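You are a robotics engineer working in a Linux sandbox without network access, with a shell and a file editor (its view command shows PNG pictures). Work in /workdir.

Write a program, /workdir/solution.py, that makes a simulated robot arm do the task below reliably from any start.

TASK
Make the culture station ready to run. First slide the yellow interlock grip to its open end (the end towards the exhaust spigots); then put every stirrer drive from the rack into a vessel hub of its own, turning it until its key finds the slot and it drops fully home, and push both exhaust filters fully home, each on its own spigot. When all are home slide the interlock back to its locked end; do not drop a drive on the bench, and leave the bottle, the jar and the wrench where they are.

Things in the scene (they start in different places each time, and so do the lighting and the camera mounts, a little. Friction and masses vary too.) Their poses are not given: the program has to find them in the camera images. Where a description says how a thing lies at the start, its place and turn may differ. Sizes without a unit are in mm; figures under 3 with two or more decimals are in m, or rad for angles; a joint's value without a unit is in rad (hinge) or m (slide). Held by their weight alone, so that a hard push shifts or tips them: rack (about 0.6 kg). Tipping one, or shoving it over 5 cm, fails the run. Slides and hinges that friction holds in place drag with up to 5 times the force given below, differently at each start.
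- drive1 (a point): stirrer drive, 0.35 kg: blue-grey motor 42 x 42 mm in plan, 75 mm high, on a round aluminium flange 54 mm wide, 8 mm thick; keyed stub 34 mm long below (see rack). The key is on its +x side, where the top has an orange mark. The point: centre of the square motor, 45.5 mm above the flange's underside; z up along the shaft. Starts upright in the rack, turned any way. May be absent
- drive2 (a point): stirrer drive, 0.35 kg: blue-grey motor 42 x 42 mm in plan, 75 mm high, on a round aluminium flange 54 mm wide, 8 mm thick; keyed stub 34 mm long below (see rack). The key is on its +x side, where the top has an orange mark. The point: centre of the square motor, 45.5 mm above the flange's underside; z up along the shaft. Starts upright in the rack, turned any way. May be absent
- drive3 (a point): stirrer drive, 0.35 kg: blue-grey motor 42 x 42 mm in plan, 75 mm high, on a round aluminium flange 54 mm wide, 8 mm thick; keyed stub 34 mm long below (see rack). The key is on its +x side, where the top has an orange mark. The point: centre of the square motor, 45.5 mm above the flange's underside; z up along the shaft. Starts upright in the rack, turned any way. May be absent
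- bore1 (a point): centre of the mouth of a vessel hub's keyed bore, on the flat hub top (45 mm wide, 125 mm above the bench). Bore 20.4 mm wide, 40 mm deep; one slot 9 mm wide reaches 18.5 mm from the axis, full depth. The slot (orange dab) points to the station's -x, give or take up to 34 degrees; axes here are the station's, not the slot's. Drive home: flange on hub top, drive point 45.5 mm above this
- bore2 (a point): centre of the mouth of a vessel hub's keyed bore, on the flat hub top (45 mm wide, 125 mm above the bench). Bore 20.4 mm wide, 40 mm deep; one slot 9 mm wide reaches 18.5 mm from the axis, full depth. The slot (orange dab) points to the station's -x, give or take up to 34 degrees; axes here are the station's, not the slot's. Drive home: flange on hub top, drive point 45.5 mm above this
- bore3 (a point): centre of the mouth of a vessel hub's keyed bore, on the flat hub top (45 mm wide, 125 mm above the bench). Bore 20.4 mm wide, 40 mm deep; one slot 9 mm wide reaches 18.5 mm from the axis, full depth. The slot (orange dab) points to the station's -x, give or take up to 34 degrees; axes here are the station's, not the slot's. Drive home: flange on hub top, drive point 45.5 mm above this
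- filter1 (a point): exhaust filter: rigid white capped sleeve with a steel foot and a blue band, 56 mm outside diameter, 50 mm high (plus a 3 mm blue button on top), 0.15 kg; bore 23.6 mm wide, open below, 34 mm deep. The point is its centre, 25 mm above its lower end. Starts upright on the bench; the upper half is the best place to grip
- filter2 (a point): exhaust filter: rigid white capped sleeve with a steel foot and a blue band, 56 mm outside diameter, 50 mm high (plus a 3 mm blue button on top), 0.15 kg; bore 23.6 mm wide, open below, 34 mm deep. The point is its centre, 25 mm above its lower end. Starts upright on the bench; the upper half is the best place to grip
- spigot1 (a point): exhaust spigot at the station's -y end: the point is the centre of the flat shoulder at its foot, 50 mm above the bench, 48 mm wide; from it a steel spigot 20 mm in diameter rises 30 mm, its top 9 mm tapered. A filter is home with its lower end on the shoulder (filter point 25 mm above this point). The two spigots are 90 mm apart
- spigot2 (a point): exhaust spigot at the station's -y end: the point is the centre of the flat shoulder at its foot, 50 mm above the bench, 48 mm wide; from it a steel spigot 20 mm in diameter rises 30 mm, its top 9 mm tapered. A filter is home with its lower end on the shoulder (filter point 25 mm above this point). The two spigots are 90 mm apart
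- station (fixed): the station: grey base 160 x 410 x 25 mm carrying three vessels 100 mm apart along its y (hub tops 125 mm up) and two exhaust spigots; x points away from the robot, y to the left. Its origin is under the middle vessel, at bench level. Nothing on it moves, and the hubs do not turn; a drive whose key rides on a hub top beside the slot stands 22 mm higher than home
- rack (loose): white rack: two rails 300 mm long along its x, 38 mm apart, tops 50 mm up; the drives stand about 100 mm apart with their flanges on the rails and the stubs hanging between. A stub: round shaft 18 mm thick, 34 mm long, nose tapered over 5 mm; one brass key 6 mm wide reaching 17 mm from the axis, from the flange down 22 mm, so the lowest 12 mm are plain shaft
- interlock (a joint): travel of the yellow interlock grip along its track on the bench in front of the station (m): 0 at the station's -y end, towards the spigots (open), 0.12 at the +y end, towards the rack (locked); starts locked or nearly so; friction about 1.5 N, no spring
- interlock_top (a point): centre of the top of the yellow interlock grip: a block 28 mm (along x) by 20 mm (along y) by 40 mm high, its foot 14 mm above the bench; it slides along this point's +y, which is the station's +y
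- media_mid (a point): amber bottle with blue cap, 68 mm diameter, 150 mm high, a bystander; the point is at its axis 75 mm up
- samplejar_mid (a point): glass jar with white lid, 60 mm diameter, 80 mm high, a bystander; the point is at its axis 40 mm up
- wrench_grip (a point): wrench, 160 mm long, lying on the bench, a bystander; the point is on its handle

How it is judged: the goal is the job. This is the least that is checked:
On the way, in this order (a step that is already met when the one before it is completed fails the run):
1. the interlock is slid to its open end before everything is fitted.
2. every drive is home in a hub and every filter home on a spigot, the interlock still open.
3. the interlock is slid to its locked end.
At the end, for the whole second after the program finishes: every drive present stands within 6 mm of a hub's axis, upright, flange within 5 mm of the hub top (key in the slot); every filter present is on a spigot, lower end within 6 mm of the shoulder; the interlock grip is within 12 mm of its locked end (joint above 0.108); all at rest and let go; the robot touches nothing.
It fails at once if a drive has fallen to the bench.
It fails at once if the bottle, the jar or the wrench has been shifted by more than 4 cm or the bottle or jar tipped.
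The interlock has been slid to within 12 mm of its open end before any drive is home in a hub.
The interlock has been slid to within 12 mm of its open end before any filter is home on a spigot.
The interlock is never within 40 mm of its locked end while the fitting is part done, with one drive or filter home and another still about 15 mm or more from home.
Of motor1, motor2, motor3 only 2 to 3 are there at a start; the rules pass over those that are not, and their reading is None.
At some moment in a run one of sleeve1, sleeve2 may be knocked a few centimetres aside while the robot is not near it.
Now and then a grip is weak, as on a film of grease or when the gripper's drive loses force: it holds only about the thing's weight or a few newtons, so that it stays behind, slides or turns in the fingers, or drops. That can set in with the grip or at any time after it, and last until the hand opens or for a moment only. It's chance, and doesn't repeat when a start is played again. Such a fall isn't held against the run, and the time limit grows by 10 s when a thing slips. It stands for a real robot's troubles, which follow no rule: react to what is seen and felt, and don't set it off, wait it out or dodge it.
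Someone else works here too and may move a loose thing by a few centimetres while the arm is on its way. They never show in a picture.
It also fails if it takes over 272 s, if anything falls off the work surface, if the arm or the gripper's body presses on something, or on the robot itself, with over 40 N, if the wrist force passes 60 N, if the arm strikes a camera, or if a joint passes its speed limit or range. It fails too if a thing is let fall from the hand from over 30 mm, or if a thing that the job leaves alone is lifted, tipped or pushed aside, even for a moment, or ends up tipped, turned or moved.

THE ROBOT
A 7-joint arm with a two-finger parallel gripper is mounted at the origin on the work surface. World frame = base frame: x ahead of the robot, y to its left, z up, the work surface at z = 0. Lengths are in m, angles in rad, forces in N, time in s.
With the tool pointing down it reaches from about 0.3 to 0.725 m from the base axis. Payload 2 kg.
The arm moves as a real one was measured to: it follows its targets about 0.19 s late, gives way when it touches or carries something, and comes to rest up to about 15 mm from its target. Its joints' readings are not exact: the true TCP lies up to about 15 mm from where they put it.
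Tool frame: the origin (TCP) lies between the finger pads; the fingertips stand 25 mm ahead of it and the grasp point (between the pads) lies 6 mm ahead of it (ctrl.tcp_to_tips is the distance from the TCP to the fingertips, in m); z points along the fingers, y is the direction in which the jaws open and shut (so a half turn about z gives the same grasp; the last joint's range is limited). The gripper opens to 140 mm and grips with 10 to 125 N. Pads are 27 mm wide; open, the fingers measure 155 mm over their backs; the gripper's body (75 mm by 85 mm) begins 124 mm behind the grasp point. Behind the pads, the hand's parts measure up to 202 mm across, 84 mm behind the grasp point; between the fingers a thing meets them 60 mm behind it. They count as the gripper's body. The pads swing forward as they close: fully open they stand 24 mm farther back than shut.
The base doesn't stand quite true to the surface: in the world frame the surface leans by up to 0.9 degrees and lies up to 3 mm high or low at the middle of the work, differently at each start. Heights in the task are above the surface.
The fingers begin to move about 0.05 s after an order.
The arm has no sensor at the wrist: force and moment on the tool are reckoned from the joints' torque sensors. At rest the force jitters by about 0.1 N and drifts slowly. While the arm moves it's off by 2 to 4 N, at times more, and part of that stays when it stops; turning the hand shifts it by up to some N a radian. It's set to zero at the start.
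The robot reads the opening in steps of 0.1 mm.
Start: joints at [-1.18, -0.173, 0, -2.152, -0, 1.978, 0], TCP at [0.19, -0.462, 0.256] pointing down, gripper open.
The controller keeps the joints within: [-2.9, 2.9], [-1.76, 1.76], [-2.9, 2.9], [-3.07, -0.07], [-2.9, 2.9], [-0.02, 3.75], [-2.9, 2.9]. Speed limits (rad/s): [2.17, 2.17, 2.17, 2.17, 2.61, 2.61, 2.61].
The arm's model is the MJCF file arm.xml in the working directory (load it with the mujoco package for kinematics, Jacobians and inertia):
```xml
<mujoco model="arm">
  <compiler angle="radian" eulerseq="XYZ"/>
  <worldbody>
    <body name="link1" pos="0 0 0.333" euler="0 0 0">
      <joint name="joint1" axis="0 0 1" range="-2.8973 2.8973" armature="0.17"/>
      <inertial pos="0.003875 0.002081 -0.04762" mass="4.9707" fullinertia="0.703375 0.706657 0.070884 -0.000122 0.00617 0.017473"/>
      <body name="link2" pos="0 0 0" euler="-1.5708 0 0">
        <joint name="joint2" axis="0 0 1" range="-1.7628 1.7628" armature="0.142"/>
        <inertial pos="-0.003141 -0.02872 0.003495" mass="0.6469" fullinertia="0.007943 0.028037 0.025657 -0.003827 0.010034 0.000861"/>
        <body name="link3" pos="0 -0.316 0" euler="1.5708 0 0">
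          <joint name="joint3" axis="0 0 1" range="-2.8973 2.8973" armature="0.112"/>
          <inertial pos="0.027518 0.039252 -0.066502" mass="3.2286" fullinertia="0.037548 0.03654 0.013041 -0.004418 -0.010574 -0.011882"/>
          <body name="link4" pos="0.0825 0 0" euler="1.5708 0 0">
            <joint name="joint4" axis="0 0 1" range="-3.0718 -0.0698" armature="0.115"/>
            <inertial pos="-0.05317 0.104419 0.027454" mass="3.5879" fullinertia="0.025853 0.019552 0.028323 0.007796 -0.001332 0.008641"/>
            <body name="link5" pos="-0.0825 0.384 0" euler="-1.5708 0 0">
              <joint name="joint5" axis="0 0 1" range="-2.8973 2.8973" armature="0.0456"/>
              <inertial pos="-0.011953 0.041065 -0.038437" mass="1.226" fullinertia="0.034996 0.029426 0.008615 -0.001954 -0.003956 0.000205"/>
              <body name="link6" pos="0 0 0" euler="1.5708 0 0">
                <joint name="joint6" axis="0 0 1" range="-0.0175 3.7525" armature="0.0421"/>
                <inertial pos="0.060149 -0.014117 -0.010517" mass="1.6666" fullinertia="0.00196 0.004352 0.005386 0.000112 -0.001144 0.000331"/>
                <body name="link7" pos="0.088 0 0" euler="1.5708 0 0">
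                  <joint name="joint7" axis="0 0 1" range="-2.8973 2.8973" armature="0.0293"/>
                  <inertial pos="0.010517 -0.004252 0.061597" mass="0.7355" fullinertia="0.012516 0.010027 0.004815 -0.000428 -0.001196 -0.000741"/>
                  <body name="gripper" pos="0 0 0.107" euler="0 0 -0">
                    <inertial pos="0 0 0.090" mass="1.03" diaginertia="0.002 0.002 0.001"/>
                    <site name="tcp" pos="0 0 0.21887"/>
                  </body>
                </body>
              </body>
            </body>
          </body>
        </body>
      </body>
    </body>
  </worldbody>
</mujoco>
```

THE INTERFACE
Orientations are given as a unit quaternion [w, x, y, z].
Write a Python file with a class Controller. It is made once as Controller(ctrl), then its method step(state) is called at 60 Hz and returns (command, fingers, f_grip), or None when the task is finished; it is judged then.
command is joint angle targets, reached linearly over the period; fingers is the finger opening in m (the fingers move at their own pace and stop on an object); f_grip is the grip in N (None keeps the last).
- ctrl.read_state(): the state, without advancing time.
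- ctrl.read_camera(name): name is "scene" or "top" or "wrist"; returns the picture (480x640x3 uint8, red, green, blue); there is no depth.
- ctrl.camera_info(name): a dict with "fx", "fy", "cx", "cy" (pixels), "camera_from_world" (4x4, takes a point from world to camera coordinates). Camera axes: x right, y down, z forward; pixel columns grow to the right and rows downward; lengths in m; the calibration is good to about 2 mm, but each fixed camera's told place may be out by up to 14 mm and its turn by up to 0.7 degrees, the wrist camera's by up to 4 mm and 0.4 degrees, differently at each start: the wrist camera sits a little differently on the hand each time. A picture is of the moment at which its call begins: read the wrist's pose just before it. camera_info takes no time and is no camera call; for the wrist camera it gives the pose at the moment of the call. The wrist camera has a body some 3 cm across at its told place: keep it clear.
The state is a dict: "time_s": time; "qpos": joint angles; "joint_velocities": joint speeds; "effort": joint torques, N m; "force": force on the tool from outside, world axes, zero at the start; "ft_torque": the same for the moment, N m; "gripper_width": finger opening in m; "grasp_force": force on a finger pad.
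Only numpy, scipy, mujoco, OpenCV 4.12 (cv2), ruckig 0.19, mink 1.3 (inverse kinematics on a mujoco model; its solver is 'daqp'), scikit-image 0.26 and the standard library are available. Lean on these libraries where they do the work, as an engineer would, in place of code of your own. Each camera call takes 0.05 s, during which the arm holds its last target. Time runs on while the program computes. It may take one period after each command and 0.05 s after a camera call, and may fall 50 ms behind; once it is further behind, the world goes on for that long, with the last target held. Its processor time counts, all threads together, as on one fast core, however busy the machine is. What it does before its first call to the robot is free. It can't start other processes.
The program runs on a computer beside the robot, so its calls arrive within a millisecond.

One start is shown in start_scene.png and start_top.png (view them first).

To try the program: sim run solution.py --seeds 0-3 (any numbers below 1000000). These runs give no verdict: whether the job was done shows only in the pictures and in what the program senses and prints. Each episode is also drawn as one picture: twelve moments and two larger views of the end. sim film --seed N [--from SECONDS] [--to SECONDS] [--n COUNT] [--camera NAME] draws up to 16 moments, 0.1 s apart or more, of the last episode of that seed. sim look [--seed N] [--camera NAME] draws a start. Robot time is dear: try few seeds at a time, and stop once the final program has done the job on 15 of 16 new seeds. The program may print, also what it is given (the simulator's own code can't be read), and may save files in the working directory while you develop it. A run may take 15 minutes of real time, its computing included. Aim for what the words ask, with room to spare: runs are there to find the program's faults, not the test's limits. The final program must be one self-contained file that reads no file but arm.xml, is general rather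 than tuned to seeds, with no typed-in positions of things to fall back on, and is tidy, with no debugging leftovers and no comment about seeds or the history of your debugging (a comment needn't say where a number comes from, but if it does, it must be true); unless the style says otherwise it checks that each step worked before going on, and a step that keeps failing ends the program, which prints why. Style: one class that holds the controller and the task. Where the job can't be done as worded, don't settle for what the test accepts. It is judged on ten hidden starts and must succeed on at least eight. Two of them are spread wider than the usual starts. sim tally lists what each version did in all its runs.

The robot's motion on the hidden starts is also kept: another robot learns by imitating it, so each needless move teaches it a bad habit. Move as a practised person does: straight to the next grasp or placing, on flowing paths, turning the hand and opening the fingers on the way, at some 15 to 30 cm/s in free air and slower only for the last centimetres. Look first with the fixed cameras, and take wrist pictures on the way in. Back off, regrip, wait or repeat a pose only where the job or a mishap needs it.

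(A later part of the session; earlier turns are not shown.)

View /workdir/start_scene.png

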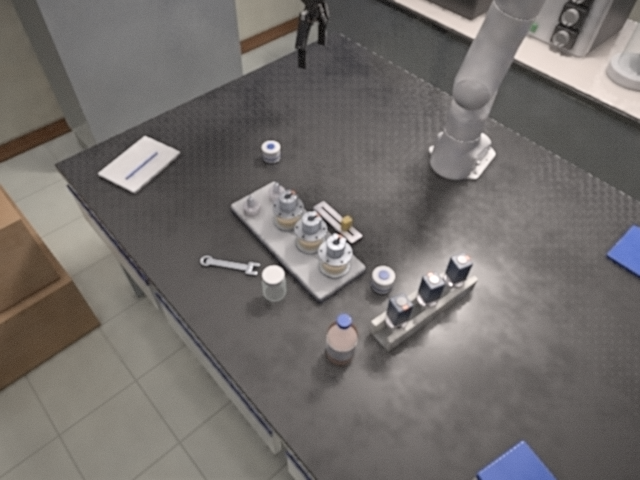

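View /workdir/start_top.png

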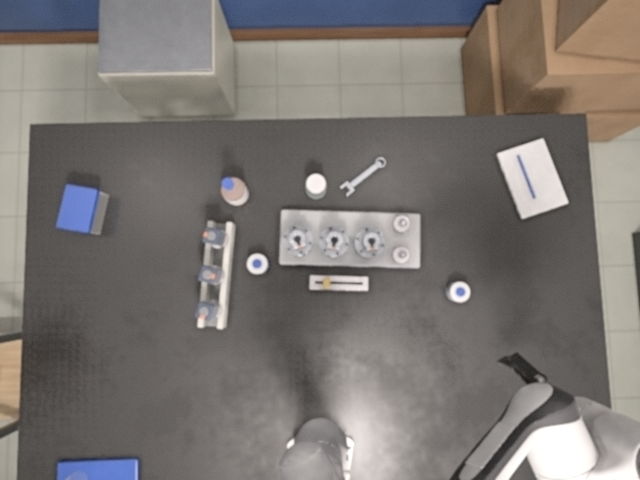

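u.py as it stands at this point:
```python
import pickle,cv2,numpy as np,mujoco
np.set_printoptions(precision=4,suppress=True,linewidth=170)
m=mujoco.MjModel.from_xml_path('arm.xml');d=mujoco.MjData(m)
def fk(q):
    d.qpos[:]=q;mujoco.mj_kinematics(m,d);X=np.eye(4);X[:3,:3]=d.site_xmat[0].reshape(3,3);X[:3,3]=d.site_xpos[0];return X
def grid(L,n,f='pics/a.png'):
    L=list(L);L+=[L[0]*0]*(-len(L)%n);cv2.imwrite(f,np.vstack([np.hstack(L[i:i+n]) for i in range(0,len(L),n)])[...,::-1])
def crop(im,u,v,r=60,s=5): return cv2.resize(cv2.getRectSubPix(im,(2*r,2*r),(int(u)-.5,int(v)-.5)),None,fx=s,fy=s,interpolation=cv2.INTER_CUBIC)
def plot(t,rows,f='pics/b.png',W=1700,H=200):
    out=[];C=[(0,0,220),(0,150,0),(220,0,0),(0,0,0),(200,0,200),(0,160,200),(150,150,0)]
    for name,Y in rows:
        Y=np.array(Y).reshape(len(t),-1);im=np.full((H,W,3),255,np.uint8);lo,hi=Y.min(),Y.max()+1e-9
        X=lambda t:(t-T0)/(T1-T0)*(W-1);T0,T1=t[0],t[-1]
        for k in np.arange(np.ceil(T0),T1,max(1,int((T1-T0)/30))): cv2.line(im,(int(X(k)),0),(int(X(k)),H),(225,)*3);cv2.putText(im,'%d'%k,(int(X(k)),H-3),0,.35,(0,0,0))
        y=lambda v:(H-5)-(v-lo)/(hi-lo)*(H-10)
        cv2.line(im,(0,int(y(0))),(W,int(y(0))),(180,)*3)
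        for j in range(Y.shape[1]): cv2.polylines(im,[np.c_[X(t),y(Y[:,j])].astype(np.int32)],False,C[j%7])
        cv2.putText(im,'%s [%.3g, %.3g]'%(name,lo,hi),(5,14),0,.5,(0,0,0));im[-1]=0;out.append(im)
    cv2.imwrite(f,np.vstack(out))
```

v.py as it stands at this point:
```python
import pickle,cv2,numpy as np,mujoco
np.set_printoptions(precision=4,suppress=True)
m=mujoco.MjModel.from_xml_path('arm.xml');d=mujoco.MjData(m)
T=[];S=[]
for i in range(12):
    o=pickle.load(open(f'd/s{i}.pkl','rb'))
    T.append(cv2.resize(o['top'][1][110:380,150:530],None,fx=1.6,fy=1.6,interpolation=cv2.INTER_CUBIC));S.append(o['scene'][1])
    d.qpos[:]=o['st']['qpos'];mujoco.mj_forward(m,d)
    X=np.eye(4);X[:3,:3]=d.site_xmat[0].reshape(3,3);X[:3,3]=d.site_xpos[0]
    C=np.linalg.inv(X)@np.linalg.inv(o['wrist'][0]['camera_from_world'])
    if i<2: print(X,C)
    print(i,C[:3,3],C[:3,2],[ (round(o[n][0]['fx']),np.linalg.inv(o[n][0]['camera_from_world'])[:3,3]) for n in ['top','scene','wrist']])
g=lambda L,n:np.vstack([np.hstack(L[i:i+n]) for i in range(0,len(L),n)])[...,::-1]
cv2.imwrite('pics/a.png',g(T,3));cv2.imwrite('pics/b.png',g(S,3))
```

```bash
cd /workdir; cat > solution.py <<'E'
"""Make the culture station ready: open the interlock, fit drives and filters, lock it again.

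The fixed cameras give the layout. Wrist pictures taken on the move are matched to edge models
of the things, and a Kalman filter turns the matches into the errors of the arm and the camera
and the poses of the station and the part. Moves are planned in the station's frame, and a servo
that inverts the arm's soft, late response makes the hand follow them.
A pose vector is x, y, z, yaw, pitch, roll; the hand points down at zero pitch and roll.
"""
from collections import deque
from types import SimpleNamespace as Record

import cv2
import mink
import mujoco
import numpy as np
import ruckig
from numpy.linalg import inv, norm
from scipy.spatial.transform import Rotation

cv2.setNumThreads(1)

# The arm's response: springs and dampers on the joints and on the flange, friction, dead time.
TICK = 1 / 60
DEAD_TIME = 0.09
CAMERA_TIME = 0.05
JOINT_SPRING = np.diag([40.0, 30, 50, 25, 35, 25, 10])
JOINT_DAMPER = np.diag([4.0, 6, 5, 5, 3, 2, 1])
FLANGE_SPRING = np.diag([400.0, 400, 400, 15, 15, 15])
FLANGE_DAMPER = np.diag([37.0, 37, 37, 2, 2, 2])
JOINT_FRICTION = np.array([0.75, 1.2, 0.6, 1.0, 0.6, 0.6, 0.44])
GAIN_P, GAIN_I, GAIN_D = 0.7, 3.5, 0.04

# Motion and hand.
SPEED, LIFT_SPEED, SLIDE_SPEED, FIT_SPEED = 0.28, 0.22, 0.13, 0.06
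TURN_SPEED, TWIST_SPEED = 1.5, 0.3
WRIST_RANGE = 2.55
HEADROOM = 0.016
GRIP_FORCE = 70.0
PICTURE_PERIOD = 0.45
TRIES = 4
DOWN = np.diag([1.0, -1, -1, 1])

# The station's own dimensions, in its frame.
HUBS = np.array([[0, -0.1, 0.125], [0, 0, 0.125], [0, 0.1, 0.125]])
SPIGOTS = np.array([[0.06, -0.195, 0.05], [-0.03, -0.195, 0.05]])
TRACK_X, OPEN_Y, LOCKED_Y, GRIP_TOP = -0.115, -0.08, 0.04, 0.054
BOTTLE_TOP = 0.15

# What the Kalman filter estimates, with the standard deviations it starts from.
PRIOR = {
    "joints": [0.01] * 6 + [0.02],
    "mount": [0.0025] * 3 + [0.004] * 3,
    "lens": [0.006, 0.006, 1.5, 1.5],
    "latency": [0.008],
    "shake": [0.0002] * 3 + [0.0007] * 3,
    "station": [0.02, 0.02, 0.003, 0.03, 0.008, 0.008],
    "slots": [0.08] * 3,
    "grip": [0.004],
    "part": [0.003, 0.003, 0.001, 0.1, 0.004, 0.004],
    "held": [0.002, 0.0003, 0.002, 0.008, 0.012, 0.004],
}
SIGMA = np.concatenate(list(PRIOR.values()))
_ends = np.cumsum([len(sigmas) for sigmas in PRIOR.values()])
BLOCK = {name: np.arange(end - len(PRIOR[name]), end) for name, end in zip(PRIOR, _ends)}


# ---------------------------------------------------------------------------------- geometry

def frame(vector):
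    """4x4 matrix (or a stack of them) from pose vectors."""
    vector = np.asarray(vector, float)
    matrix = np.zeros(vector.shape[:-1] + (4, 4))
    matrix[..., :3, :3] = Rotation.from_euler("ZYX", vector[..., 3:]).as_matrix()
    matrix[..., :3, 3] = vector[..., :3]
    matrix[..., 3, 3] = 1
    return matrix


def vector_of(matrix):
    return np.r_[matrix[:3, 3], Rotation.from_matrix(matrix[:3, :3]).as_euler("ZYX")]


def moved(matrix, points):
    return points @ np.swapaxes(matrix[..., :3, :3], -1, -2) + matrix[..., None, :3, 3]


def wrap(angle):
    return (angle + np.pi) % (2 * np.pi) - np.pi


def spread(reach, count):
    return np.linspace(-reach, reach, count)


def pose_grid(x=0, y=0, z=0, yaw=0, pitch=0, roll=0):
    """Pose vectors for all combinations of the given values."""
    return np.stack(np.meshgrid(x, y, z, yaw, pitch, roll), -1).reshape(-1, 6).astype(float)


# -------------------------------------------------------------------------- models of things
# An edge model has rows of point, tangent, cue and rim flag. The cue says how the surface to the
# left of the tangent differs from that to its right. A rim has a wall below its right side and
# counts only while that wall faces away from the camera.
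LIGHTER, DARKER, REDDER, BLUER, UNLIKE = range(5)
CUE_WEIGHTS = np.float32([[1 / 3] * 3, [-1 / 3] * 3, [1, 0, -1], [-1, 0, 1], [0, 0, 0]])


def line(start, end, z, count, cue, rim=False):
    start, end = np.r_[start, z], np.r_[end, z]
    points = np.linspace(start, end, count + 2)[1:-1]
    return np.c_[points, np.tile(np.r_[(end - start) / norm(end - start), cue, rim], (count, 1))]


def box(x0, x1, y0, y1, z, spacing, cue, rim=False):
    corners = np.array([[x0, y0], [x1, y0], [x1, y1], [x0, y1], [x0, y0]])
    return np.vstack([line(a, b, z, max(1, round(norm(b - a) / spacing) - 1), cue, rim)
                      for a, b in zip(corners, corners[1:])])


def ring(x, y, z, radius, count, cue, rim=False):
    angles = 2 * np.pi * (np.arange(count) + 0.5) / count
    return np.array([[x + radius * np.cos(a), y + radius * np.sin(a), z,
                      -np.sin(a), np.cos(a), 0, cue, rim] for a in angles])


def placed(matrix, edges):
    return np.hstack([moved(matrix, edges[:, :3]), edges[:, 3:6] @ matrix[:3, :3].T, edges[:, 6:]])


def pattern(*patches):
    """Rows of point and expected colour, for searching; from (outline, colour) pairs."""
    return np.vstack([np.c_[e[:, :3], np.tile(colour, (len(e), 1))] for e, colour in patches])


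WHITE, GREY, DARK = (220, 220, 220), (175, 175, 175), (70, 70, 70)
ORANGE, SLATE, BLUE = (240, 160, 110), (100, 118, 150), (90, 115, 210)

STATION_EDGES = np.vstack(
    [box(-0.0645, 0.0945, -0.254, 0.154, 0.0235, 0.02, LIGHTER, rim=True),
     box(TRACK_X - 0.02, TRACK_X + 0.02, -0.105, 0.065, 0.012, 0.015, LIGHTER, rim=True)]
    + [ring(0.036 * np.cos(a), y + 0.036 * np.sin(a), 0.088, 0.0036, 4, DARKER)
       for y in HUBS[:, 1] for a in 0.3 + np.arange(6) * np.pi / 3])
STATION_PATTERN = pattern(
    (box(-0.057, 0.087, -0.247, 0.147, 0.025, 0.025, 0), GREY),
    (box(-0.075, 0.105, -0.265, 0.165, 0.02, 0.025, 0), DARK),
    (box(TRACK_X - 0.013, TRACK_X + 0.013, -0.098, 0.058, 0.012, 0.02, 0), GREY),
    (box(TRACK_X - 0.028, TRACK_X + 0.028, -0.113, 0.073, 0.01, 0.02, 0), DARK),
    *[(ring(*hub, 0.004, 6, 0), DARK) for hub in HUBS],
    *[(ring(*hub, 0.016, 6, 0), GREY) for hub in HUBS])
HUB_EDGES = np.vstack([ring(0, 0, 0, 0.0102, 18, DARKER)[2:-2],
                       line((0.018, 0.0045), (0.01, 0.0045), 0, 3, DARKER),
                       line((0.01, -0.0045), (0.018, -0.0045), 0, 3, DARKER),
                       box(0.018, 0.024, -0.0049, 0.0049, 0.0003, 0.0022, REDDER)])
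HUB_PATTERN = pattern((box(0.02, 0.022, -0.003, 0.003, 0, 0.002, 0), ORANGE),
                      (box(0.011, 0.016, -0.003, 0.003, 0, 0.002, 0), DARK),
                      (ring(0, 0, 0, 0.02, 16, 0)[1:-1], GREY),
                      (ring(0, 0, 0, 0.014, 16, 0)[1:-1], GREY))
GRIP_EDGES = box(-0.014, 0.014, -0.01, 0.01, GRIP_TOP - 0.001, 0.004, REDDER, rim=True)

# A part's origin is the face it rests on. It reaches from `bottom` to `top`, starts at height
# `rest`, is held with the TCP `hold` above its origin and goes `depth` into or over its seat.
_mark = box(0.012, 0.0202, -0.006, 0.006, 0.0845, 0.0025, REDDER)
DRIVE = Record(
    name="drive", width=0.042, radius=0.03, bottom=-0.034, top=0.086, rest=0.05, hold=0.059,
    depth=0.034, weight=3.4, seats=HUBS, spot_cue=REDDER, spot_offset=0.016, spot_size=0.003,
    edges=np.vstack([ring(0, 0, 0.086, 0.012, 24, REDDER)[3:-3], _mark[_mark[:, 0] > 0.0125],
                     box(-0.021, 0.021, -0.021, 0.021, 0.082, 0.005, UNLIKE, rim=True)]),
    pattern=pattern((box(0.014, 0.018, -0.004, 0.004, 0.085, 0.002, 0), ORANGE),
                    (ring(0, 0, 0.086, 0.004, 4, 0), GREY),
                    (ring(0, 0, 0.086, 0.009, 12, 0), GREY),
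                    (ring(0, 0, 0.083, 0.0165, 20, 0)[2:-2], SLATE),
                    (ring(0, 0, 0.083, 0.023, 4, 0), SLATE)))
FILTER = Record(
    name="filter", width=0.056, radius=0.028, bottom=0.0, top=0.053, rest=0.0, hold=0.04,
    depth=0.03, weight=1.5, seats=SPIGOTS, spot_cue=BLUER, spot_offset=0.0, spot_size=0.008,
    edges=np.vstack([ring(0, 0, 0.0525, 0.014, 24, BLUER),
                     ring(0, 0, 0.0495, 0.028, 32, LIGHTER, rim=True)]),
    pattern=pattern((ring(0, 0, 0.053, 0.005, 6, 0), BLUE),
                    (ring(0, 0, 0.053, 0.011, 16, 0), BLUE),
                    (ring(0, 0, 0.05, 0.018, 16, 0), WHITE),
                    (ring(0, 0, 0.05, 0.024, 16, 0), WHITE)))


# ---------------------------------------------------------------------------------- pictures
# A camera is a record of `pose` (camera from the frame worked in) and `lens` (fx, fy, cx, cy, k1).

def project(camera, points):
    local = moved(camera.pose, points)
    rays = local[..., :2] / np.maximum(local[..., 2:], 0.02)
    squared = np.minimum(rays[..., :1] ** 2 + rays[..., 1:] ** 2, 2)
    return rays * (1 + camera.lens[4] * squared) * camera.lens[:2] + camera.lens[2:4]


def back_project(camera, pixels, z):
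    """Where the pixels' rays meet height z."""
    eye = inv(camera.pose)
    rays = np.c_[(pixels - camera.lens[2:4]) / camera.lens[:2], np.ones(len(pixels))]
    rays = rays @ eye[:3, :3].T
    return eye[:3, 3] + rays * ((z - eye[2, 3]) / rays[:, 2:])


def in_picture(pixels, border=10):
    return np.all((pixels > border) & (pixels < np.array([640, 480]) - border), axis=-1)


def colours(image, pixels):
    return cv2.remap(image, pixels.astype(np.float32), None, cv2.INTER_LINEAR,
                     borderMode=cv2.BORDER_REPLICATE)


def spots(image, camera, cue, z, size):
    """Centres of the red or blue spots, taken to lie at height z; the strongest first."""
    tint = cv2.transform(image, CUE_WEIGHTS[cue][None])
    span = 2 * int(1.2 * size * camera.lens[0] / max(inv(camera.pose)[2, 3] - z, 0.15)) + 1
    for _ in range(2):
        tint = cv2.blur(tint, (max(span, 3),) * 2)
    rows, columns = np.nonzero((tint == cv2.dilate(tint, np.ones((span + 4,) * 2, np.uint8)))
                               & (tint > np.median(tint[::8, ::8]) + 8))
    order = np.argsort(-tint[rows, columns])
    return back_project(camera, np.c_[columns, rows][order], z)


def best_match(image, camera, model, frames):
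    """Index and correlation of the frame at which the pattern is most like the picture."""
    def features(rgb):
        both = rgb @ np.float32([[1, 0, -1], [0.25, 0.25, 0.25]]).T
        return both - both.mean(-2, keepdims=True)

    seen = features(colours(image, project(camera, moved(frames, model[:, :3]))))
    wanted = features(model[:, 3:])
    noise = 16 * len(model)
    scores = (seen * wanted).sum((1, 2)) / np.sqrt((seen ** 2).sum((1, 2)) + noise) / norm(wanted)
    return scores.argmax(), scores.max()


def search(image, camera, model, poses):
    index, score = best_match(image, camera, model, frame(poses))
    return poses[index], score


def edge_strength(image, pixels, normals, cues, offsets):
    """How strongly each edge point's cue shows at each offset along its normal."""
    along = pixels[:, None] + offsets[:, None] * normals[:, None]
    step = (colours(image, along + 0.8 * normals[:, None])
            - colours(image, along - 0.8 * normals[:, None]))
    signed = np.einsum("nkc,nc->nk", step, CUE_WEIGHTS[cues])
    return np.where((cues == UNLIKE)[:, None], norm(step, axis=2) / 1.7, signed)


def find_station(image, camera):
    """The station's pose, tried beside every red or yellow spot that may be its grip."""
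    grips = spots(image, camera, REDDER, GRIP_TOP, 0.008)
    grips = grips[norm(grips[:, :2], axis=1) < 0.75][:3]
    best, best_score = None, 0.55
    for grip in grips:
        poses = pose_grid(grip[0], grip[1], yaw=spread(np.pi, 121))
        poses[:, :3] = moved(frame(poses), -np.array([[TRACK_X, LOCKED_Y - 0.005, 0]]))[:, 0]
        pose, _ = search(image, camera, STATION_PATTERN, poses)
        pose, score = refine_station(image, camera, STATION_PATTERN, pose, 0.012)
        if score > best_score:
            best, best_score = pose, score
    return best


def refine_station(image, camera, model, pose, reach):
    for size in (reach, reach / 3):
        around = pose_grid(spread(size, 5), spread(size, 5), yaw=spread(2 * size, 5))
        pose, score = search(image, camera, model, pose + around)
    return pose, score


def find_parts(image, camera, kind, centre, reach, most):
    """Poses of the upright parts of this kind within reach of centre, the clearest first."""
    marks = spots(image, camera, kind.spot_cue, kind.rest + kind.top, kind.spot_size)
    found = []
    for mark in marks[norm(marks[:, :2] - centre[:2], axis=1) < reach][:most]:
        keyed = kind is DRIVE
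        poses = pose_grid(mark[0], mark[1], kind.rest, spread(np.pi, 25) if keyed else 0)
        poses[:, :3] = moved(frame(poses), np.array([[-kind.spot_offset, 0, 0]]))[:, 0]
        pose, _ = search(image, camera, kind.pattern, poses)
        around = pose_grid(spread(0.003, 5), spread(0.003, 5), yaw=spread(0.2, 5) if keyed else 0)
        found.append(search(image, camera, kind.pattern, pose + around))
    poses = []
    for pose, score in sorted(found, key=lambda match: -match[1]):
        if score > (0.75 if kind is DRIVE else 0.9) and all(
                norm(pose[:2] - other[:2]) > 0.04 for other in poses):
            poses.append(pose)
    return poses


class Controller:
    """The task is written as generators that yield once per control period."""

    def __init__(self, ctrl):
        self.ctrl = ctrl
        self.model = mujoco.MjModel.from_xml_path("arm.xml")
        self.data = mujoco.MjData(self.model)
        self.ik = mink.Configuration(self.model)
        self.reach_task = mink.FrameTask("tcp", "site", 1.0, 1.0)
        self.elbow_task = mink.PostureTask(self.model, np.array([0, 0, 1.0, 0, 0, 0, 0]))

        self.state = ctrl.read_state()
        q = self.state["qpos"]
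        info = ctrl.camera_info("wrist")
        self.mount = inv(self.kinematics(q)) @ inv(info["camera_from_world"])
        self.lens = np.array([info["fx"], info["fy"], info["cx"], info["cy"], 0])

        self.estimate = np.zeros(len(SIGMA))
        self.covariance = np.diag(SIGMA ** 2)
        self.eased = np.zeros((3, len(SIGMA)))
        self.station_seen = False
        self.slot_seen = [False] * len(HUBS)
        self.picture_time = -np.inf
        self.fixed_cameras = {}
        self.parts, self.bystanders = [], []
        self.held = None

        self.ik.update(q)
        self.motion = np.zeros((3, 6))
        self.target = np.zeros(6)
        self.speeds = (SPEED, LIFT_SPEED, TURN_SPEED)
        self.history = deque(maxlen=12)
        self.joint_speed, self.joint_error = np.zeros(7), np.zeros(7)
        self.integral, self.blend = np.zeros(7), np.zeros(7)
        self.command = q.copy()
        self.yielding = False
        self.load = 0.0
        self.lead = 0.0
        self.opening = self.state["gripper_width"]
        self.script = self.run()

    def step(self, state):
        self.state = state
        try:
            next(self.script)
        except StopIteration:
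            return None
        except RuntimeError as failure:
            print(f"Stopped: {failure}.")
            return None
        return self.servo(), self.opening, GRIP_FORCE

    # ------------------------------------------------------------------------------ the task

    def run(self):
        self.first_look()
        yield from self.slide_interlock(OPEN_Y)
        while part := self.next_part():
            part.tries += 1
            if part.tries > TRIES:
                raise RuntimeError(f"a {part.kind.name} is not home after {TRIES} tries")
            seat = self.free_seat(part.kind)
            if (yield from self.pick(part, seat)):
                yield from self.fit(part, seat)
        yield from self.slide_interlock(LOCKED_Y)
        yield from self.wait_until(self.arrived, 2.0)
        print(f"Done: {len(self.parts)} parts are home and the interlock is locked.")

    def next_part(self):
        """Drives before filters, the nearest first."""
        return min((part for part in self.parts if part.seat is None), default=None,
                   key=lambda p: (p.kind is FILTER, norm(p.pose[:2] - self.motion[0, :2])))

    def free_seat(self, kind):
        """The farthest seat that will be needed, so that no part is carried over a fitted one."""
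        seats = [part.seat for part in self.parts if part.kind is kind]
        free = [seat for seat in range(len(kind.seats)) if seat not in seats]
        return free[-seats.count(None)]

    def slide_interlock(self, end):
        def over_grip():
            return np.array([TRACK_X, self.value("grip")[0], GRIP_TOP - 0.003, 0, 0, 0])

        for _ in range(TRIES):
            yield from self.travel(over_grip, 0.046)
            if not self.station_seen:
                raise RuntimeError("the wrist camera does not find the station")
            yield from self.descend(over_grip)
            if (yield from self.close_on(0.02)):
                self.take_over()
                self.speeds = (SLIDE_SPEED, LIFT_SPEED, TURN_SPEED)
                self.target[1] = end
                yield from self.wait_until(
                    lambda: abs(self.hand()[1] - end) < 0.002 or self.pressing(25), 3.5)
            self.reset("grip", [self.hand()[1]])
            yield from self.release(0.046)
            self.speeds = (SPEED, LIFT_SPEED, TURN_SPEED)
            self.target[2] = GRIP_TOP + 0.07
            yield from self.wait_until(lambda: self.motion[0, 2] > GRIP_TOP + 0.01, 1.0)
            yield from self.look()
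            if abs(self.value("grip")[0] - end) < 0.006:
                return
            print("The interlock is not at its end; gripping it again.")
        raise RuntimeError("the interlock does not reach its end")

    def pick(self, part, seat):
        """Grip the part and lift it clear. True if it came along."""
        kind = part.kind
        opening = kind.width + 0.026
        turn = self.grasp_turn(part, seat)

        def grasp():
            yaw = turn + (part.pose[3] if kind is DRIVE else 0)
            return np.r_[part.pose[:2], part.pose[2] + kind.hold, yaw, 0, 0]

        part.seen = -np.inf
        yield from self.travel(grasp, opening, part)
        if self.now - part.seen > 1.0:
            print(f"The {kind.name} is not where it was; looking for it.")
            yield from self.look_again()
            return False
        reached = yield from self.descend(grasp, part)
        if not reached or not (yield from self.close_on(kind.width)):
            print(f"The grasp of the {kind.name} missed.")
            yield from self.release(opening)
            return False

        in_hand = vector_of(inv(frame(self.hand())) @ frame(part.pose))
        in_hand[3] = np.round(in_hand[3] / (np.pi / 2)) * np.pi / 2 if kind is DRIVE else in_hand[3]
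        part.turn = frame([0, 0, 0, in_hand[3], 0, 0])
        in_hand = vector_of(inv(frame(self.hand())) @ frame(part.pose) @ inv(part.turn))
        self.reset("held", in_hand * [1, 0, 1, 0, 1, 0])
        self.held = part
        self.take_over()
        self.target[2] += 0.1
        yield from self.wait_until(lambda: self.hand()[2] > grasp()[2] + 0.012, 1.0)
        yield from self.look()
        if self.value("held")[2] < in_hand[2] - 0.008:
            print(f"The {kind.name} slips; gripping it again.")
            yield from self.descend(lambda: grasp() + [0, 0, in_hand[2] - self.value("held")[2], 0, 0, 0])
            yield from self.release(opening)
            return False
        return True

    def grasp_turn(self, part, seat):
        """The hand's yaw at the grasp: for a drive relative to its key, else to the station."""
        yaw = self.motion[0, 3]
        if part.kind is FILTER:
            return self.clear_yaw(part, part.pose[:3], yaw)
        slot = self.value("slots")[seat]

        def cost(turn):
            ends = [self.within_range(np.r_[place[:3], angle + turn, 0, 0])
                    for place, angle in ((part.pose, part.pose[3]), (HUBS[seat], slot))]
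            wrist = max(abs(end[3] - self.bearing(end)) for end in ends)
            return (abs(ends[0][3] - yaw) + abs(ends[1][3] - ends[0][3]) + 0.7 * abs(ends[1][3])
                    + 20 * max(0, wrist - WRIST_RANGE + 0.3))

        return min(np.arange(4) * np.pi / 2, key=cost)

    def clear_yaw(self, part, place, yaw):
        """The yaw nearest to the given one at which the open hand has room around a filter."""
        poses = pose_grid(*place[:2], place[2] + part.kind.hold,
                          self.bearing(place) + spread(2.0, 41))
        gaps, floors = self.clearances(poses, part.kind.width + 0.026, self.obstacles(part))
        room = np.where(floors > poses[0, 2], gaps, 1).min(axis=(1, 2))
        return poses[np.argmin(abs(poses[:, 3] - yaw) - 150 * np.minimum(room, 0.018)), 3]

    def fit(self, part, seat):
        """Carry the held part to its seat, push it home and let go."""
        kind = part.kind
        place = kind.seats[seat]
        hand_yaw = self.clear_yaw(part, place, self.motion[0, 3])
        filter_yaw = hand_yaw + vector_of(part.turn)[3]
        shift = np.zeros(3)

        def home():
            yaw = self.value("slots")[seat] if kind is DRIVE else filter_yaw
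            return vector_of(frame(np.r_[place + shift, yaw, 0, 0]) @ inv(self.in_hand()))

        def height():
            return self.held_pose()[2] - place[2]

        yield from self.travel(home, 0.0)
        for offset in [(0, 0), (0, 0), (1, 0), (-1, 0), (0, 1), (0, -1)]:
            shift[:2] = 0.004 * np.array(offset)
            if not self.dropped():
                yield from self.insert(home, height)
            if self.dropped():
                print(f"The {kind.name} slipped out of the fingers.")
                self.held = None
                yield from self.look_again()
                return
            if height() < 0.004:
                part.pose, part.seat = self.held_pose(), seat
                yield from self.release(kind.width + 0.022)
                return
            print(f"The {kind.name} stopped {1000 * height():.0f} mm short of home.")
            self.take_over()
        raise RuntimeError(f"the {kind.name} does not go home")

    def insert(self, home, height):
        """Line up over the seat, then go in giving way sideways, twisting if the key rides."""
        kind = self.held.kind
        deadline = self.now + 3.0
        while self.now < deadline and not self.dropped():
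            self.target = self.within_range(home()) + [0, 0, kind.depth + 0.003, 0, 0, 0]
            above = self.motion[0, 2] - self.target[2]
            self.speeds = (SPEED, np.clip(4 * above, FIT_SPEED, LIFT_SPEED), TURN_SPEED)
            tip = moved(self.in_hand(), np.array([[0, 0, kind.bottom]]))
            miss = moved(frame(self.hand()), tip) - moved(frame(self.target), tip)
            if -0.002 < above < 0.008 and norm(miss[0, :2]) < 0.002:
                break
            yield
        self.give_way()
        yield from self.press(home()[2])
        yield from self.look()
        if kind is DRIVE and not self.dropped() and 0.015 < height() < 0.028:
            print("The key rides on the hub; turning the drive.")
            self.speeds = (SPEED, FIT_SPEED, TWIST_SPEED)
            yaw, riding = self.target[3], height()
            for twist in (0.17, -0.17, 0.34, -0.34):
                self.target[3] = yaw + twist
                yield from self.wait_until(lambda: height() < riding - 0.003 or self.arrived(), 4.0)
                if height() < riding - 0.003:
                    break
            self.target[3] = self.hand()[3]
            yield from self.press(home()[2])
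            yield from self.look()

    def press(self, level):
        """Lead the hand down to just past the level, a bounded way ahead, until it stands still."""
        self.speeds = (SPEED, FIT_SPEED, TURN_SPEED)
        heights = deque(maxlen=7)
        deadline = self.now + 3.0
        while self.now < deadline and not self.dropped():
            heights.append(self.hand()[2])
            self.target[2] = max(level - 0.01, heights[-1] - 0.026)
            if (self.motion[0, 2] < self.target[2] + 0.002 and len(heights) == heights.maxlen
                    and np.ptp(heights) < 0.0004):
                return
            yield

    def close_on(self, width):
        """Shut the fingers. True if they stop on something of about this width."""
        self.give_way()
        self.opening = 0.0
        widths = deque(maxlen=4)
        start = self.now
        while self.now < start + 0.2 or (np.ptp(widths) > 0.0003 and self.now < start + 1.5):
            widths.append(self.state["gripper_width"])
            yield
        return abs(self.state["gripper_width"] - width) < 0.005

    def release(self, opening):
        self.held = None
        self.take_over()
        self.give_way()
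        self.integral[:] = 0
        self.opening = opening
        yield from self.wait_until(lambda: self.state["gripper_width"] > opening - 0.01, 1.0)
        self.take_over()

    def dropped(self):
        return self.held is not None and self.state["gripper_width"] < self.held.kind.width - 0.008

    def look_again(self):
        """Rise out of the way of the loose parts and find them anew with the fixed cameras."""
        self.take_over()
        yield from self.travel(lambda: np.array([TRACK_X, OPEN_Y, 0.3, 0, 0, 0]), 0.07)
        yield from self.wait_until(self.arrived, 2.0)
        self.survey({name: self.picture(name) for name in self.fixed_cameras})

    # -------------------------------------------------------------------------------- moving

    @property
    def now(self):
        return self.state["time_s"]

    def wait_until(self, condition, timeout):
        deadline = self.now + timeout
        while not condition() and self.now < deadline:
            yield

    def arrived(self):
        return norm(self.motion[0] - self.target) < 1e-4

    def pressing(self, force):
        return norm(self.state["force"]) > force

    def bearing(self, pose):
        """The yaw at which the last joint is centred when the hand is at this place."""
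        offset = pose[:2] - inv(frame(self.value("station")))[:2, 3]
        return np.arctan2(offset[1], offset[0])

    def within_range(self, pose):
        bearing = self.bearing(pose)
        return np.r_[pose[:3], bearing + np.clip(wrap(pose[3] - bearing), -2.8, 2.8), pose[4:]]

    def obstacles(self, but=None):
        """Everything on the bench as upright cylinders: rows of x, y, radius, top."""
        rows = [(TRACK_X, self.value("grip")[0], 0.017, GRIP_TOP), *self.bystanders]
        rows += [(x, y, 0.026, z) for x, y, z in HUBS] + [(x, y, 0.043, 0.087) for x, y, _ in HUBS]
        rows += [(x, y, 0.024, z) for x, y, z in SPIGOTS]
        rows += [(x, y, 0.01, z + FILTER.depth) for x, y, z in SPIGOTS]
        rows += [(x, y, 0.025, 0.023) for x in (-0.043, 0.073) for y in spread(0.185, 12) - 0.05]
        rows += [(*part.pose[:2], part.kind.radius, part.pose[2] + part.kind.top)
                 for part in self.parts if part is not self.held and part is not but]
        return np.array(rows)

    def clearances(self, poses, opening, obstacles, cargo=()):
        """Per pose, piece of the hand and obstacle: the gap in plan and the TCP height over it."""
        half, tips = opening / 2, self.ctrl.tcp_to_tips
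        pieces = [(0, 0, 0.055, -0.118), (-0.07, 0.02, 0.025, -0.175), *cargo]
        for side in (-1, 1):
            pieces += [(0, side * (half + 0.002), 0.015, tips),
                       (0, side * (half + 0.02), 0.022, -0.02),
                       (0, side * (half / 2 + 0.045), 0.024, -0.05)]
        pieces = np.array(pieces)
        centres = moved(frame(poses), pieces[:, :3] * [1, 1, 0])[:, :, None, :2]
        gaps = norm(centres - obstacles[:, :2], axis=-1) - pieces[:, 2:3] - obstacles[:, 2]
        return gaps, pieces[:, 3:] + obstacles[:, 3] + HEADROOM

    def travel(self, goal, opening, part=None):
        """Arc over what is in the way to just above goal(), taking pictures on the way.

        It returns while the hand still moves, so that the way down joins on without a stop.
        """
        self.speeds = (SPEED, LIFT_SPEED, TURN_SPEED)
        under_way = False
        deadline = self.now + 12.0
        while not self.dropped():
            if self.now > deadline or self.pressing(35):
                raise RuntimeError("the arm is blocked on its way")
            here, end = self.motion[0], self.within_range(goal())
            path = np.linspace(here, end, 16)
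            ahead = norm(path[:, :2] - here[:2], axis=1)
            cargo = []
            if self.held:
                kind = self.held.kind
                cargo = [(0, 0, kind.radius, -self.value("held")[2] - kind.bottom)]
            width = max(opening, self.state["gripper_width"])
            gaps, floors = self.clearances(path, width, self.obstacles(), cargo)
            floor = np.where(gaps < 0.012, floors, 0).max(axis=(1, 2))
            hover = max(floor[-1], end[2])
            self.target[2] = max(floor.max(), hover) + min(0.12 * ahead[-1], 0.02)
            self.target[2] = max(self.target[2], min(here[2], hover + 0.4 * ahead[-1]))
            climb = here[2] + 0.1 * self.motion[1, 2] + 0.7 * ahead
            if under_way or np.all(climb > floor - 0.002):
                under_way = True
                self.target = np.r_[end[:2], self.target[2], end[3:]]
                self.opening = opening
            there = under_way and ahead[-1] < 0.012 and norm(end[3:] - here[3:]) < 0.1
            if under_way and self.now - self.picture_time > (0.2 if there else PICTURE_PERIOD):
                yield from self.look(part)
            elif there:
                return
            yield

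    def descend(self, goal, part=None):
        """Go down to goal(), with one more picture on the way. False if something is in the way."""
        self.speeds = (SPEED, 0.16, TURN_SPEED)
        force = self.state["force"][2]
        deadline = self.now + 3.0
        while self.now < deadline:
            self.target = self.within_range(goal())
            miss = self.hand() - self.target
            if norm(miss[:3]) < 0.004:
                return True
            if self.state["force"][2] > force + 10:
                break
            if miss[2] > 0.025 and self.now - self.picture_time > 0.3:
                yield from self.look(part)
            yield
        return False

    def give_way(self):
        """Stop correcting errors, so that contact can guide the hand."""
        self.yielding = True

    def take_over(self):
        """Start the reference afresh from where the hand is, correcting errors again."""
        self.eased[:] = self.estimate
        self.target = self.hand()
        self.motion = np.array([self.target, np.zeros(6), np.zeros(6)])
        self.history.clear()
        self.yielding = False

    def advance(self, dt):
        """Move the reference towards the target, jerk limited; the height goes its own way."""
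        speed, lift_speed, turn_speed = self.speeds
        limits = np.array([[speed, speed, lift_speed, turn_speed, 0.8, 0.8],
                           [0.8, 0.8, 0.9, 4, 2, 2], [5, 5, 6, 25, 12, 12]])
        for axes in ([0, 1, 3, 4, 5], [2]):
            wish, plan = ruckig.InputParameter(len(axes)), ruckig.Trajectory(len(axes))
            wish.current_position, wish.current_velocity, wish.current_acceleration = (
                self.motion[:, axes].round(9).tolist())
            wish.max_velocity, wish.max_acceleration, wish.max_jerk = limits[:, axes].tolist()
            wish.target_position = self.target[axes].round(9).tolist()
            try:
                ruckig.Ruckig(len(axes)).calculate(wish, plan)
            except ruckig.RuckigError:
                wish.synchronization = ruckig.Synchronization.No
                ruckig.Ruckig(len(axes)).calculate(wish, plan)
            self.motion[:, axes] = plan.at_time(dt)

    def reference_joints(self, dt):
        """Joint readings that put the hand on the reference; new estimates are eased in."""
        if not self.yielding:
            for stage, source in zip(self.eased, [self.estimate, *self.eased[:-1]]):
                stage += (source - stage) * (1 - np.exp(-dt / 0.07))
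        offsets = self.eased[-1, BLOCK["joints"]]
        pose = frame(self.eased[-1, BLOCK["station"]]) @ frame(self.motion[0]) @ DOWN
        self.reach_task.set_target(mink.SE3.from_matrix(pose))
        self.elbow_task.set_target(offsets)
        for _ in range(2):
            tasks = [self.reach_task, self.elbow_task]
            self.ik.integrate_inplace(mink.solve_ik(self.ik, tasks, 1.0, "daqp", 1e-5), 1.0)
        return self.ik.q - offsets

    def servo(self):
        """Joint targets that make the arm's springs pull it along the reference."""
        fresh = not self.history
        dt = TICK if fresh else np.clip(self.now - self.history[-1][0], TICK, 0.1)
        self.advance(dt)
        q = self.reference_joints(dt)
        speed = np.zeros(7) if fresh else (q - self.history[-1][1:]) / dt
        acceleration = np.zeros(7) if fresh else np.clip((speed - self.joint_speed) / dt, -5, 5)
        self.history.append(np.r_[self.now, q])
        times, *angles = np.transpose(self.history)
        due = np.array([np.interp(self.now - DEAD_TIME, times, angle) for angle in angles])
        error = np.zeros(7) if self.yielding else due - self.state["qpos"]
        error_rate = np.zeros(7) if fresh or self.yielding else (error - self.joint_error) / dt
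        self.joint_speed, self.joint_error = speed, error

        self.data.qpos[:] = q
        mujoco.mj_forward(self.model, self.data)
        jacobian, torque = np.zeros((6, 7)), np.zeros(7)
        mujoco.mj_jacBody(self.model, self.data, jacobian[:3], jacobian[3:],
                          self.model.body("gripper").id)
        spring = JOINT_SPRING + jacobian.T @ FLANGE_SPRING @ jacobian
        damper = JOINT_DAMPER + jacobian.T @ FLANGE_DAMPER @ jacobian
        self.integral = np.clip(self.integral + GAIN_I * dt * spring @ error, -6, 6)
        self.load += 0.3 * ((self.held.kind.weight if self.held else 0) - self.load)
        mujoco.mj_mulM(self.model, self.data, torque, acceleration)
        torque += (damper @ speed + JOINT_FRICTION * np.tanh(speed / 0.015)
                   + self.load * jacobian[2] + self.integral)
        command = (q + self.lead * speed + GAIN_P * error + GAIN_D * error_rate
                   + np.linalg.solve(spring, torque))
        self.blend = 0.7 * (self.command - command if fresh else self.blend)
        self.command = np.clip(command + self.blend, *self.model.jnt_range.T)
        return self.command

    # ---------------------------------------------------------------------------- estimating

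    def value(self, block, estimate=None):
        return (self.estimate if estimate is None else estimate)[BLOCK[block]]

    def reset(self, block, value, scale=1.0):
        """Give a block of the estimate a new value and forget what was known about it."""
        indices = BLOCK[block]
        self.estimate[indices] = value
        self.covariance[indices] = 0
        self.covariance[:, indices] = 0
        self.covariance[indices, indices] = (scale * SIGMA[indices]) ** 2

    def kinematics(self, q):
        self.data.qpos[:] = q
        mujoco.mj_kinematics(self.model, self.data)
        site, matrix = self.data.site("tcp"), np.eye(4)
        matrix[:3, :3], matrix[:3, 3] = site.xmat.reshape(3, 3), site.xpos
        return matrix

    def hand(self):
        """The hand's true pose in the station's frame."""
        tool = self.kinematics(self.state["qpos"] + self.value("joints"))
        return self.within_range(vector_of(inv(frame(self.value("station"))) @ tool @ DOWN))

    def in_hand(self, estimate=None):
        return frame(self.value("held", estimate)) @ self.held.turn

    def held_pose(self):
        return vector_of(frame(self.hand()) @ self.in_hand())

    def wrist_camera(self, state, estimate=None):
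        """The wrist camera, and the hand, in the station's frame when a picture was taken."""
        def value(block):
            return self.value(block, estimate)

        q = state["qpos"] + value("joints") + value("latency") * state["joint_velocities"]
        station, shake, mount = frame([value("station"), value("shake"), value("mount")])
        tool = inv(station) @ self.kinematics(q) @ shake
        zoom, barrel, right, down = value("lens")
        lens = self.lens * [1 + zoom, 1 + zoom, 1, 1, 1] + [0, 0, right, down, barrel]
        return Record(pose=inv(tool @ self.mount @ mount), lens=lens, hand=tool @ DOWN)

    def picture(self, name):
        return cv2.GaussianBlur(self.ctrl.read_camera(name).astype(np.float32), (3, 3), 0.6)

    def first_look(self):
        """Find the station in each fixed camera, then everything else relative to it."""
        images = {}
        for name in ("top", "scene"):
            info, image = self.ctrl.camera_info(name), self.picture(name)
            camera = Record(pose=np.array(info["camera_from_world"]),
                            lens=np.array([info["fx"], info["fy"], info["cx"], info["cy"], 0]))
            station = find_station(image, camera)
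            if station is None:
                continue
            if not images:
                self.reset("station", station)
            elif norm(station[:2] - self.value("station")[:2]) > 0.08:
                continue
            camera.pose = camera.pose @ frame(station)
            self.fixed_cameras[name], images[name] = camera, image
        if not images:
            raise RuntimeError("the fixed cameras do not find the station")

        name = next(iter(images))
        image, camera = images[name], self.fixed_cameras[name]
        grips = [y for x, y, _ in spots(image, camera, REDDER, GRIP_TOP, 0.008)
                 if abs(x - TRACK_X) < 0.02 and OPEN_Y - 0.02 < y < LOCKED_Y + 0.02]
        if not grips:
            raise RuntimeError("the interlock grip is not on its track")
        self.reset("grip", grips[:1])
        self.reset("slots", [self.find_slot(image, camera, hub)[0] for hub in HUBS])
        self.survey(images)
        self.note_bystanders(image, camera)
        self.state = self.ctrl.read_state()
        self.take_over()

    @staticmethod
    def find_slot(image, camera, hub):
        pose, score = search(image, camera, HUB_PATTERN, pose_grid(*hub, np.pi + spread(0.9, 37)))
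        return pose[3], score

    def survey(self, images):
        """List the parts that are still to be fitted, from pictures of the fixed cameras."""
        base = inv(frame(self.value("station")))[:3, 3]
        for kind in (DRIVE, FILTER):
            known = [part for part in self.parts if part.kind is kind]
            loose = [part for part in known if part.seat is None]
            poses = []
            for name, image in images.items():
                for pose in find_parts(image, self.fixed_cameras[name], kind, base, 0.8, 20):
                    on_station = abs(pose[0] - 0.015) < 0.09 and abs(pose[1] + 0.05) < 0.215
                    if not on_station and all(norm(pose[:2] - p[:2]) > 0.045 for p in poses):
                        poses.append(pose)
            poses = poses[:len(kind.seats) - len(known) + len(loose)]
            if len(poses) < (len(loose) if known else 2):
                raise RuntimeError(f"a {kind.name} is nowhere to be seen standing upright")
            tries = max((part.tries for part in loose), default=0)
            self.parts = [p for p in self.parts if p.kind is not kind or p.seat is not None]
            self.parts += [Record(kind=kind, pose=pose, seat=None, tries=tries, seen=-np.inf,
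                                  turn=None) for pose in poses]

    def note_bystanders(self, image, camera):
        """Keep clear of the rack, which runs under the drives, and of the blue-capped bottle."""
        drives = np.array([part.pose[:2] for part in self.parts if part.kind is DRIVE])
        along = np.linalg.svd(drives - drives.mean(0))[2][0]
        self.bystanders = [(*(drives.mean(0) + step * along), 0.036, DRIVE.rest)
                           for step in spread(0.18, 13)]
        base = inv(frame(self.value("station")))[:2, 3]
        parts = np.array([part.pose[:2] for part in self.parts])
        for cap in spots(image, camera, BLUER, BOTTLE_TOP, 0.008):
            blueness = colours(image, project(camera, cap[None])[None])[0, 0] @ CUE_WEIGHTS[BLUER]
            if (blueness > 50 and norm(cap[:2] - base) < 0.85
                    and norm(parts - cap[:2], axis=1).min() > 0.055):
                self.bystanders.append((*cap[:2], 0.04, BOTTLE_TOP))

    def look(self, part=None):
        """Take a wrist picture and update the station and the held or the given part.

        The arm holds its target during the call, so that target is first set half-way ahead.
        """
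        self.lead = CAMERA_TIME / 2
        yield
        self.lead = 0.0
        state = self.ctrl.read_state()
        self.digest(Record(state=state, image=self.picture("wrist")), part)
        self.state = self.ctrl.read_state()
        self.picture_time = self.now

    def digest(self, shot, part):
        self.reset("shake", 0, 1 + 2 * norm(shot.state["joint_velocities"]))
        self.covariance[BLOCK["joints"], BLOCK["joints"]] += 0.0003 ** 2
        self.see_station(shot)
        if self.held:
            self.see_held(shot)
        elif part:
            self.see_part(shot, part)

    def see_station(self, shot):
        camera = self.wrist_camera(shot.state)
        if not self.station_seen:
            model = STATION_PATTERN[self.visible(shot, camera, STATION_PATTERN[:, :3] + [0, 0, 0.004])]
            if len(model) < 0.5 * len(STATION_PATTERN):
                return
            camera.pose = camera.pose @ inv(frame(self.value("station")))
            pose, score = refine_station(shot.image, camera, model, self.value("station"), 0.024)
            if score < 0.5:
                return
            self.reset("station", pose)

        def edges(estimate, _):
            slots, grip = self.value("slots", estimate), self.value("grip", estimate)[0]
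            hubs = frame(np.c_[HUBS, slots, np.zeros((3, 2))])
            return np.vstack([STATION_EDGES, GRIP_EDGES + [TRACK_X, grip, 0, 0, 0, 0, 0, 0]]
                             + [placed(hub, HUB_EDGES if seen else HUB_EDGES[:14])
                                for hub, seen in zip(hubs, self.slot_seen)])

        for index, hub in enumerate(HUBS):
            if (self.station_seen and not self.slot_seen[index]
                    and self.visible(shot, camera, hub + ring(0, 0, 0, 0.022, 8, 0)[2:6, :3]).all()):
                angle, score = self.find_slot(shot.image, camera, hub)
                if score > 0.6:
                    self.estimate[BLOCK["slots"][index]], self.slot_seen[index] = angle, True
        self.station_seen |= self.match_edges(shot, edges, ["slots", "grip"])

    def see_part(self, shot, part):
        kind, camera = part.kind, self.wrist_camera(shot.state)
        poses = find_parts(shot.image, camera, kind, part.pose, 0.075, 3)
        if not poses:
            return
        pose = min(poses, key=lambda p: norm(p[:2] - part.pose[:2]))
        pose[3] = part.pose[3] + wrap(pose[3] - part.pose[3])
        if (part.seen < 0 or norm(pose[:2] - part.pose[:2]) > 0.004
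                or abs(pose[3] - part.pose[3]) > 0.3):
            self.reset("part", pose)
        if self.match_edges(shot, lambda estimate, _: placed(
                frame(self.value("part", estimate)), kind.edges), ["part"], part):
            part.pose, part.seen = self.value("part"), self.now

    def see_held(self, shot):
        """Measure how the part sits in the fingers, which also shows whether it has slid."""
        kind, camera = self.held.kind, self.wrist_camera(shot.state)
        poses = self.value("held") + pose_grid(spread(0.008, 9), 0, np.arange(-0.046, 0.03, 0.002))
        index, score = best_match(shot.image, camera, kind.pattern,
                                  camera.hand @ frame(poses) @ self.held.turn)
        _, unmoved = best_match(shot.image, camera, kind.pattern,
                                (camera.hand @ self.in_hand())[None])
        if score < 0.6:
            return
        if score > unmoved + 0.04:
            self.reset("held", poses[index], np.array([1.5, 1, 3, 1, 1, 1]))
        sliding = BLOCK["held"][[0, 2]]
        self.covariance[sliding, sliding] += np.array([0.0003, 0.001]) ** 2
        self.match_edges(shot, lambda estimate, view: placed(
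            view.hand @ self.in_hand(estimate), kind.edges), ["held"], self.held)

    def visible(self, shot, camera, points, subject=None):
        """Which points are in the wrist picture, hidden by neither the hand nor other things."""
        eye = inv(camera.pose)[:3, 3]
        clear = in_picture(project(camera, points))

        half = shot.state["gripper_width"] / 2
        local, origin = moved(inv(camera.hand), points), moved(inv(camera.hand), eye[None])
        for x in spread(0.018, 7):
            share = (x - origin[0, 0]) / np.maximum(local[:, 0] - origin[0, 0], 1e-6)
            _, y, z = (origin + (local - origin) * share[:, None]).T
            outside = abs(y) - half
            pad = (z > -0.028) & (outside > -0.003) & (outside < 0.013)
            linkage = (z > 0.012) & (outside > np.minimum(0.05 - z, -0.003)) & (outside < 0.07)
            clear &= (share > 1) | ~(pad | linkage)

        solids = np.c_[self.obstacles(subject), np.zeros(len(self.obstacles(subject)))]
        if self.held and subject is not self.held:
            kind, (x, y, z) = self.held.kind, (camera.hand @ self.in_hand())[:3, 3]
            solids = np.vstack([solids, (x, y, kind.radius + 0.003, z + kind.top, z - 0.01)])
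        rays = eye - points
        offsets = solids[:, :2] - points[:, None, :2]
        nearest = (offsets * rays[:, None, :2]).sum(2) / (rays[:, :2] ** 2 + 1e-9).sum(1)[:, None]
        top, bottom = ((solids[:, k] - points[:, 2:]) / rays[:, 2:] for k in (3, 4))
        nearest = np.clip(nearest, np.maximum(bottom, 0), top)
        inside = norm(nearest[..., None] * rays[:, None, :2] - offsets, axis=2) < solids[:, 2]
        return clear & ~(inside & (solids[:, 3] > points[:, 2:] + 0.004)).any(1)

    def match_edges(self, shot, model, blocks, subject=None):
        """Kalman update from where a model's edges show in the picture. True if they fit."""
        def pixels_at(estimate):
            view = self.wrist_camera(shot.state, estimate)
            return project(view, model(estimate, view)[used, :3])

        camera = self.wrist_camera(shot.state)
        edges = model(self.estimate, camera)
        facing = np.cross(edges[:, 3:6], inv(camera.pose)[:3, 3] - edges[:, :3])[:, 2] > 0
        used = self.visible(shot, camera, edges[:, :3], subject) & (facing | (edges[:, 7] == 0))
        if used.sum() < 15:
            return False
        edges, pixels = edges[used], pixels_at(self.estimate)
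        tangents = project(camera, edges[:, :3] + 1e-4 * edges[:, 3:6]) - pixels
        normals = tangents[:, ::-1] * [1, -1] / norm(tangents, axis=1, keepdims=True)

        slopes = np.zeros((len(edges), len(SIGMA)))
        for block in ["joints", "mount", "lens", "latency", "shake", "station"] + blocks:
            for index in BLOCK[block]:
                nudged = self.estimate.copy()
                nudged[index] += 1e-6
                slopes[:, index] = ((pixels_at(nudged) - pixels) * normals).sum(1) / 1e-6

        offsets = spread(12, 121)
        strength = edge_strength(shot.image, pixels, normals, edges[:, 6].astype(int), offsets)
        peaks = (strength > 7) & (strength == cv2.dilate(strength, np.ones((1, 9), np.uint8)))
        peaks[:, [0, -1]] = False
        strength = np.sqrt(np.where(peaks, strength, 0))
        prior, change = inv(self.covariance), np.zeros(len(SIGMA))
        for reach in (5, 3.5, 2.5, 1.5, 1, 0.7, 0.7):
            expected = slopes @ change
            votes = strength * np.exp(-0.5 * ((offsets - expected[:, None]) / (reach + 0.5)) ** 2)
            found = offsets[votes.argmax(1)]
            weights = (votes.max(1) > 0.3) / (1 + ((found - expected) / reach) ** 2) ** 2
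            weighted = slopes.T * weights / 0.6 ** 2
            information = prior + weighted @ slopes
            change = np.linalg.solve(information, weighted @ found)
        if weights.mean() < 0.35:
            return False
        self.estimate += change
        self.covariance = inv((information + information.T) / 2)
        return True
E
cat > t1.py <<'E'
from u import *
import solution as S,time,glob,sys
class Fake:
    tcp_to_tips=.025
    def __init__(s,o):s.o=o
    def read_state(s):return s.o['st']
    def camera_info(s,n):return s.o[n][0]
    def read_camera(s,n):return s.o[n][1]
if __name__=='__main__':
  sc=[];se=S.search
  def sp(im,c,mo,po):
    r=se(im,c,mo,po);sc.append((id(mo),len(po),round(float(r[1]),2)));return r
  S.search=sp
  for i in range(12):
    sc.clear();c=S.Controller(Fake(pickle.load(open(f'd/s{i}.pkl','rb'))));t=time.time()
    try:c.first_look()
    except RuntimeError as e:print(e)
    print(i,round(time.time()-t,2),list(c.fixed_cameras),c.value('station')[[0,1,3]],c.value('grip'),c.value('slots')-np.pi,''.join(p.kind.name[0] for p in c.parts),len(c.bystanders)-13)
    print('   st',[s[2] for s in sc if s[0]==id(S.STATION_PATTERN)][2::3],'\n   dr',[s[2] for s in sc if s[0]==id(S.DRIVE.pattern) and s[1]==125 and s[2]>.6],'\n   fi',[s[2] for s in sc if s[0]==id(S.FILTER.pattern) and s[1]==25 and s[2]>.6])
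  c=S.Controller(Fake(pickle.load(open(f'd/s2.pkl','rb'))));c.first_look()
  log,pics=pickle.load(open('d/ex1.pkl','rb'));p=min(c.parts[:3],key=lambda p:p.pose[0]);print(p.pose)
  for st,_,im in pics:
    t=time.time();c.state=st;c.digest(S.Record(state=st,image=cv2.GaussianBlur(im.astype(np.float32),(3,3),.6)),p);print(round(time.time()-t,3),c.station_seen,c.slot_seen,c.value('station'),c.value('slots')-np.pi,c.value('grip'),p.pose[:4],p.seen)
  for b in S.BLOCK:print(b,c.value(b),np.sqrt(np.diag(c.covariance))[S.BLOCK[b]])
E
export OMP_NUM_THREADS=1 OPENBLAS_NUM_THREADS=1; python t1.py
```

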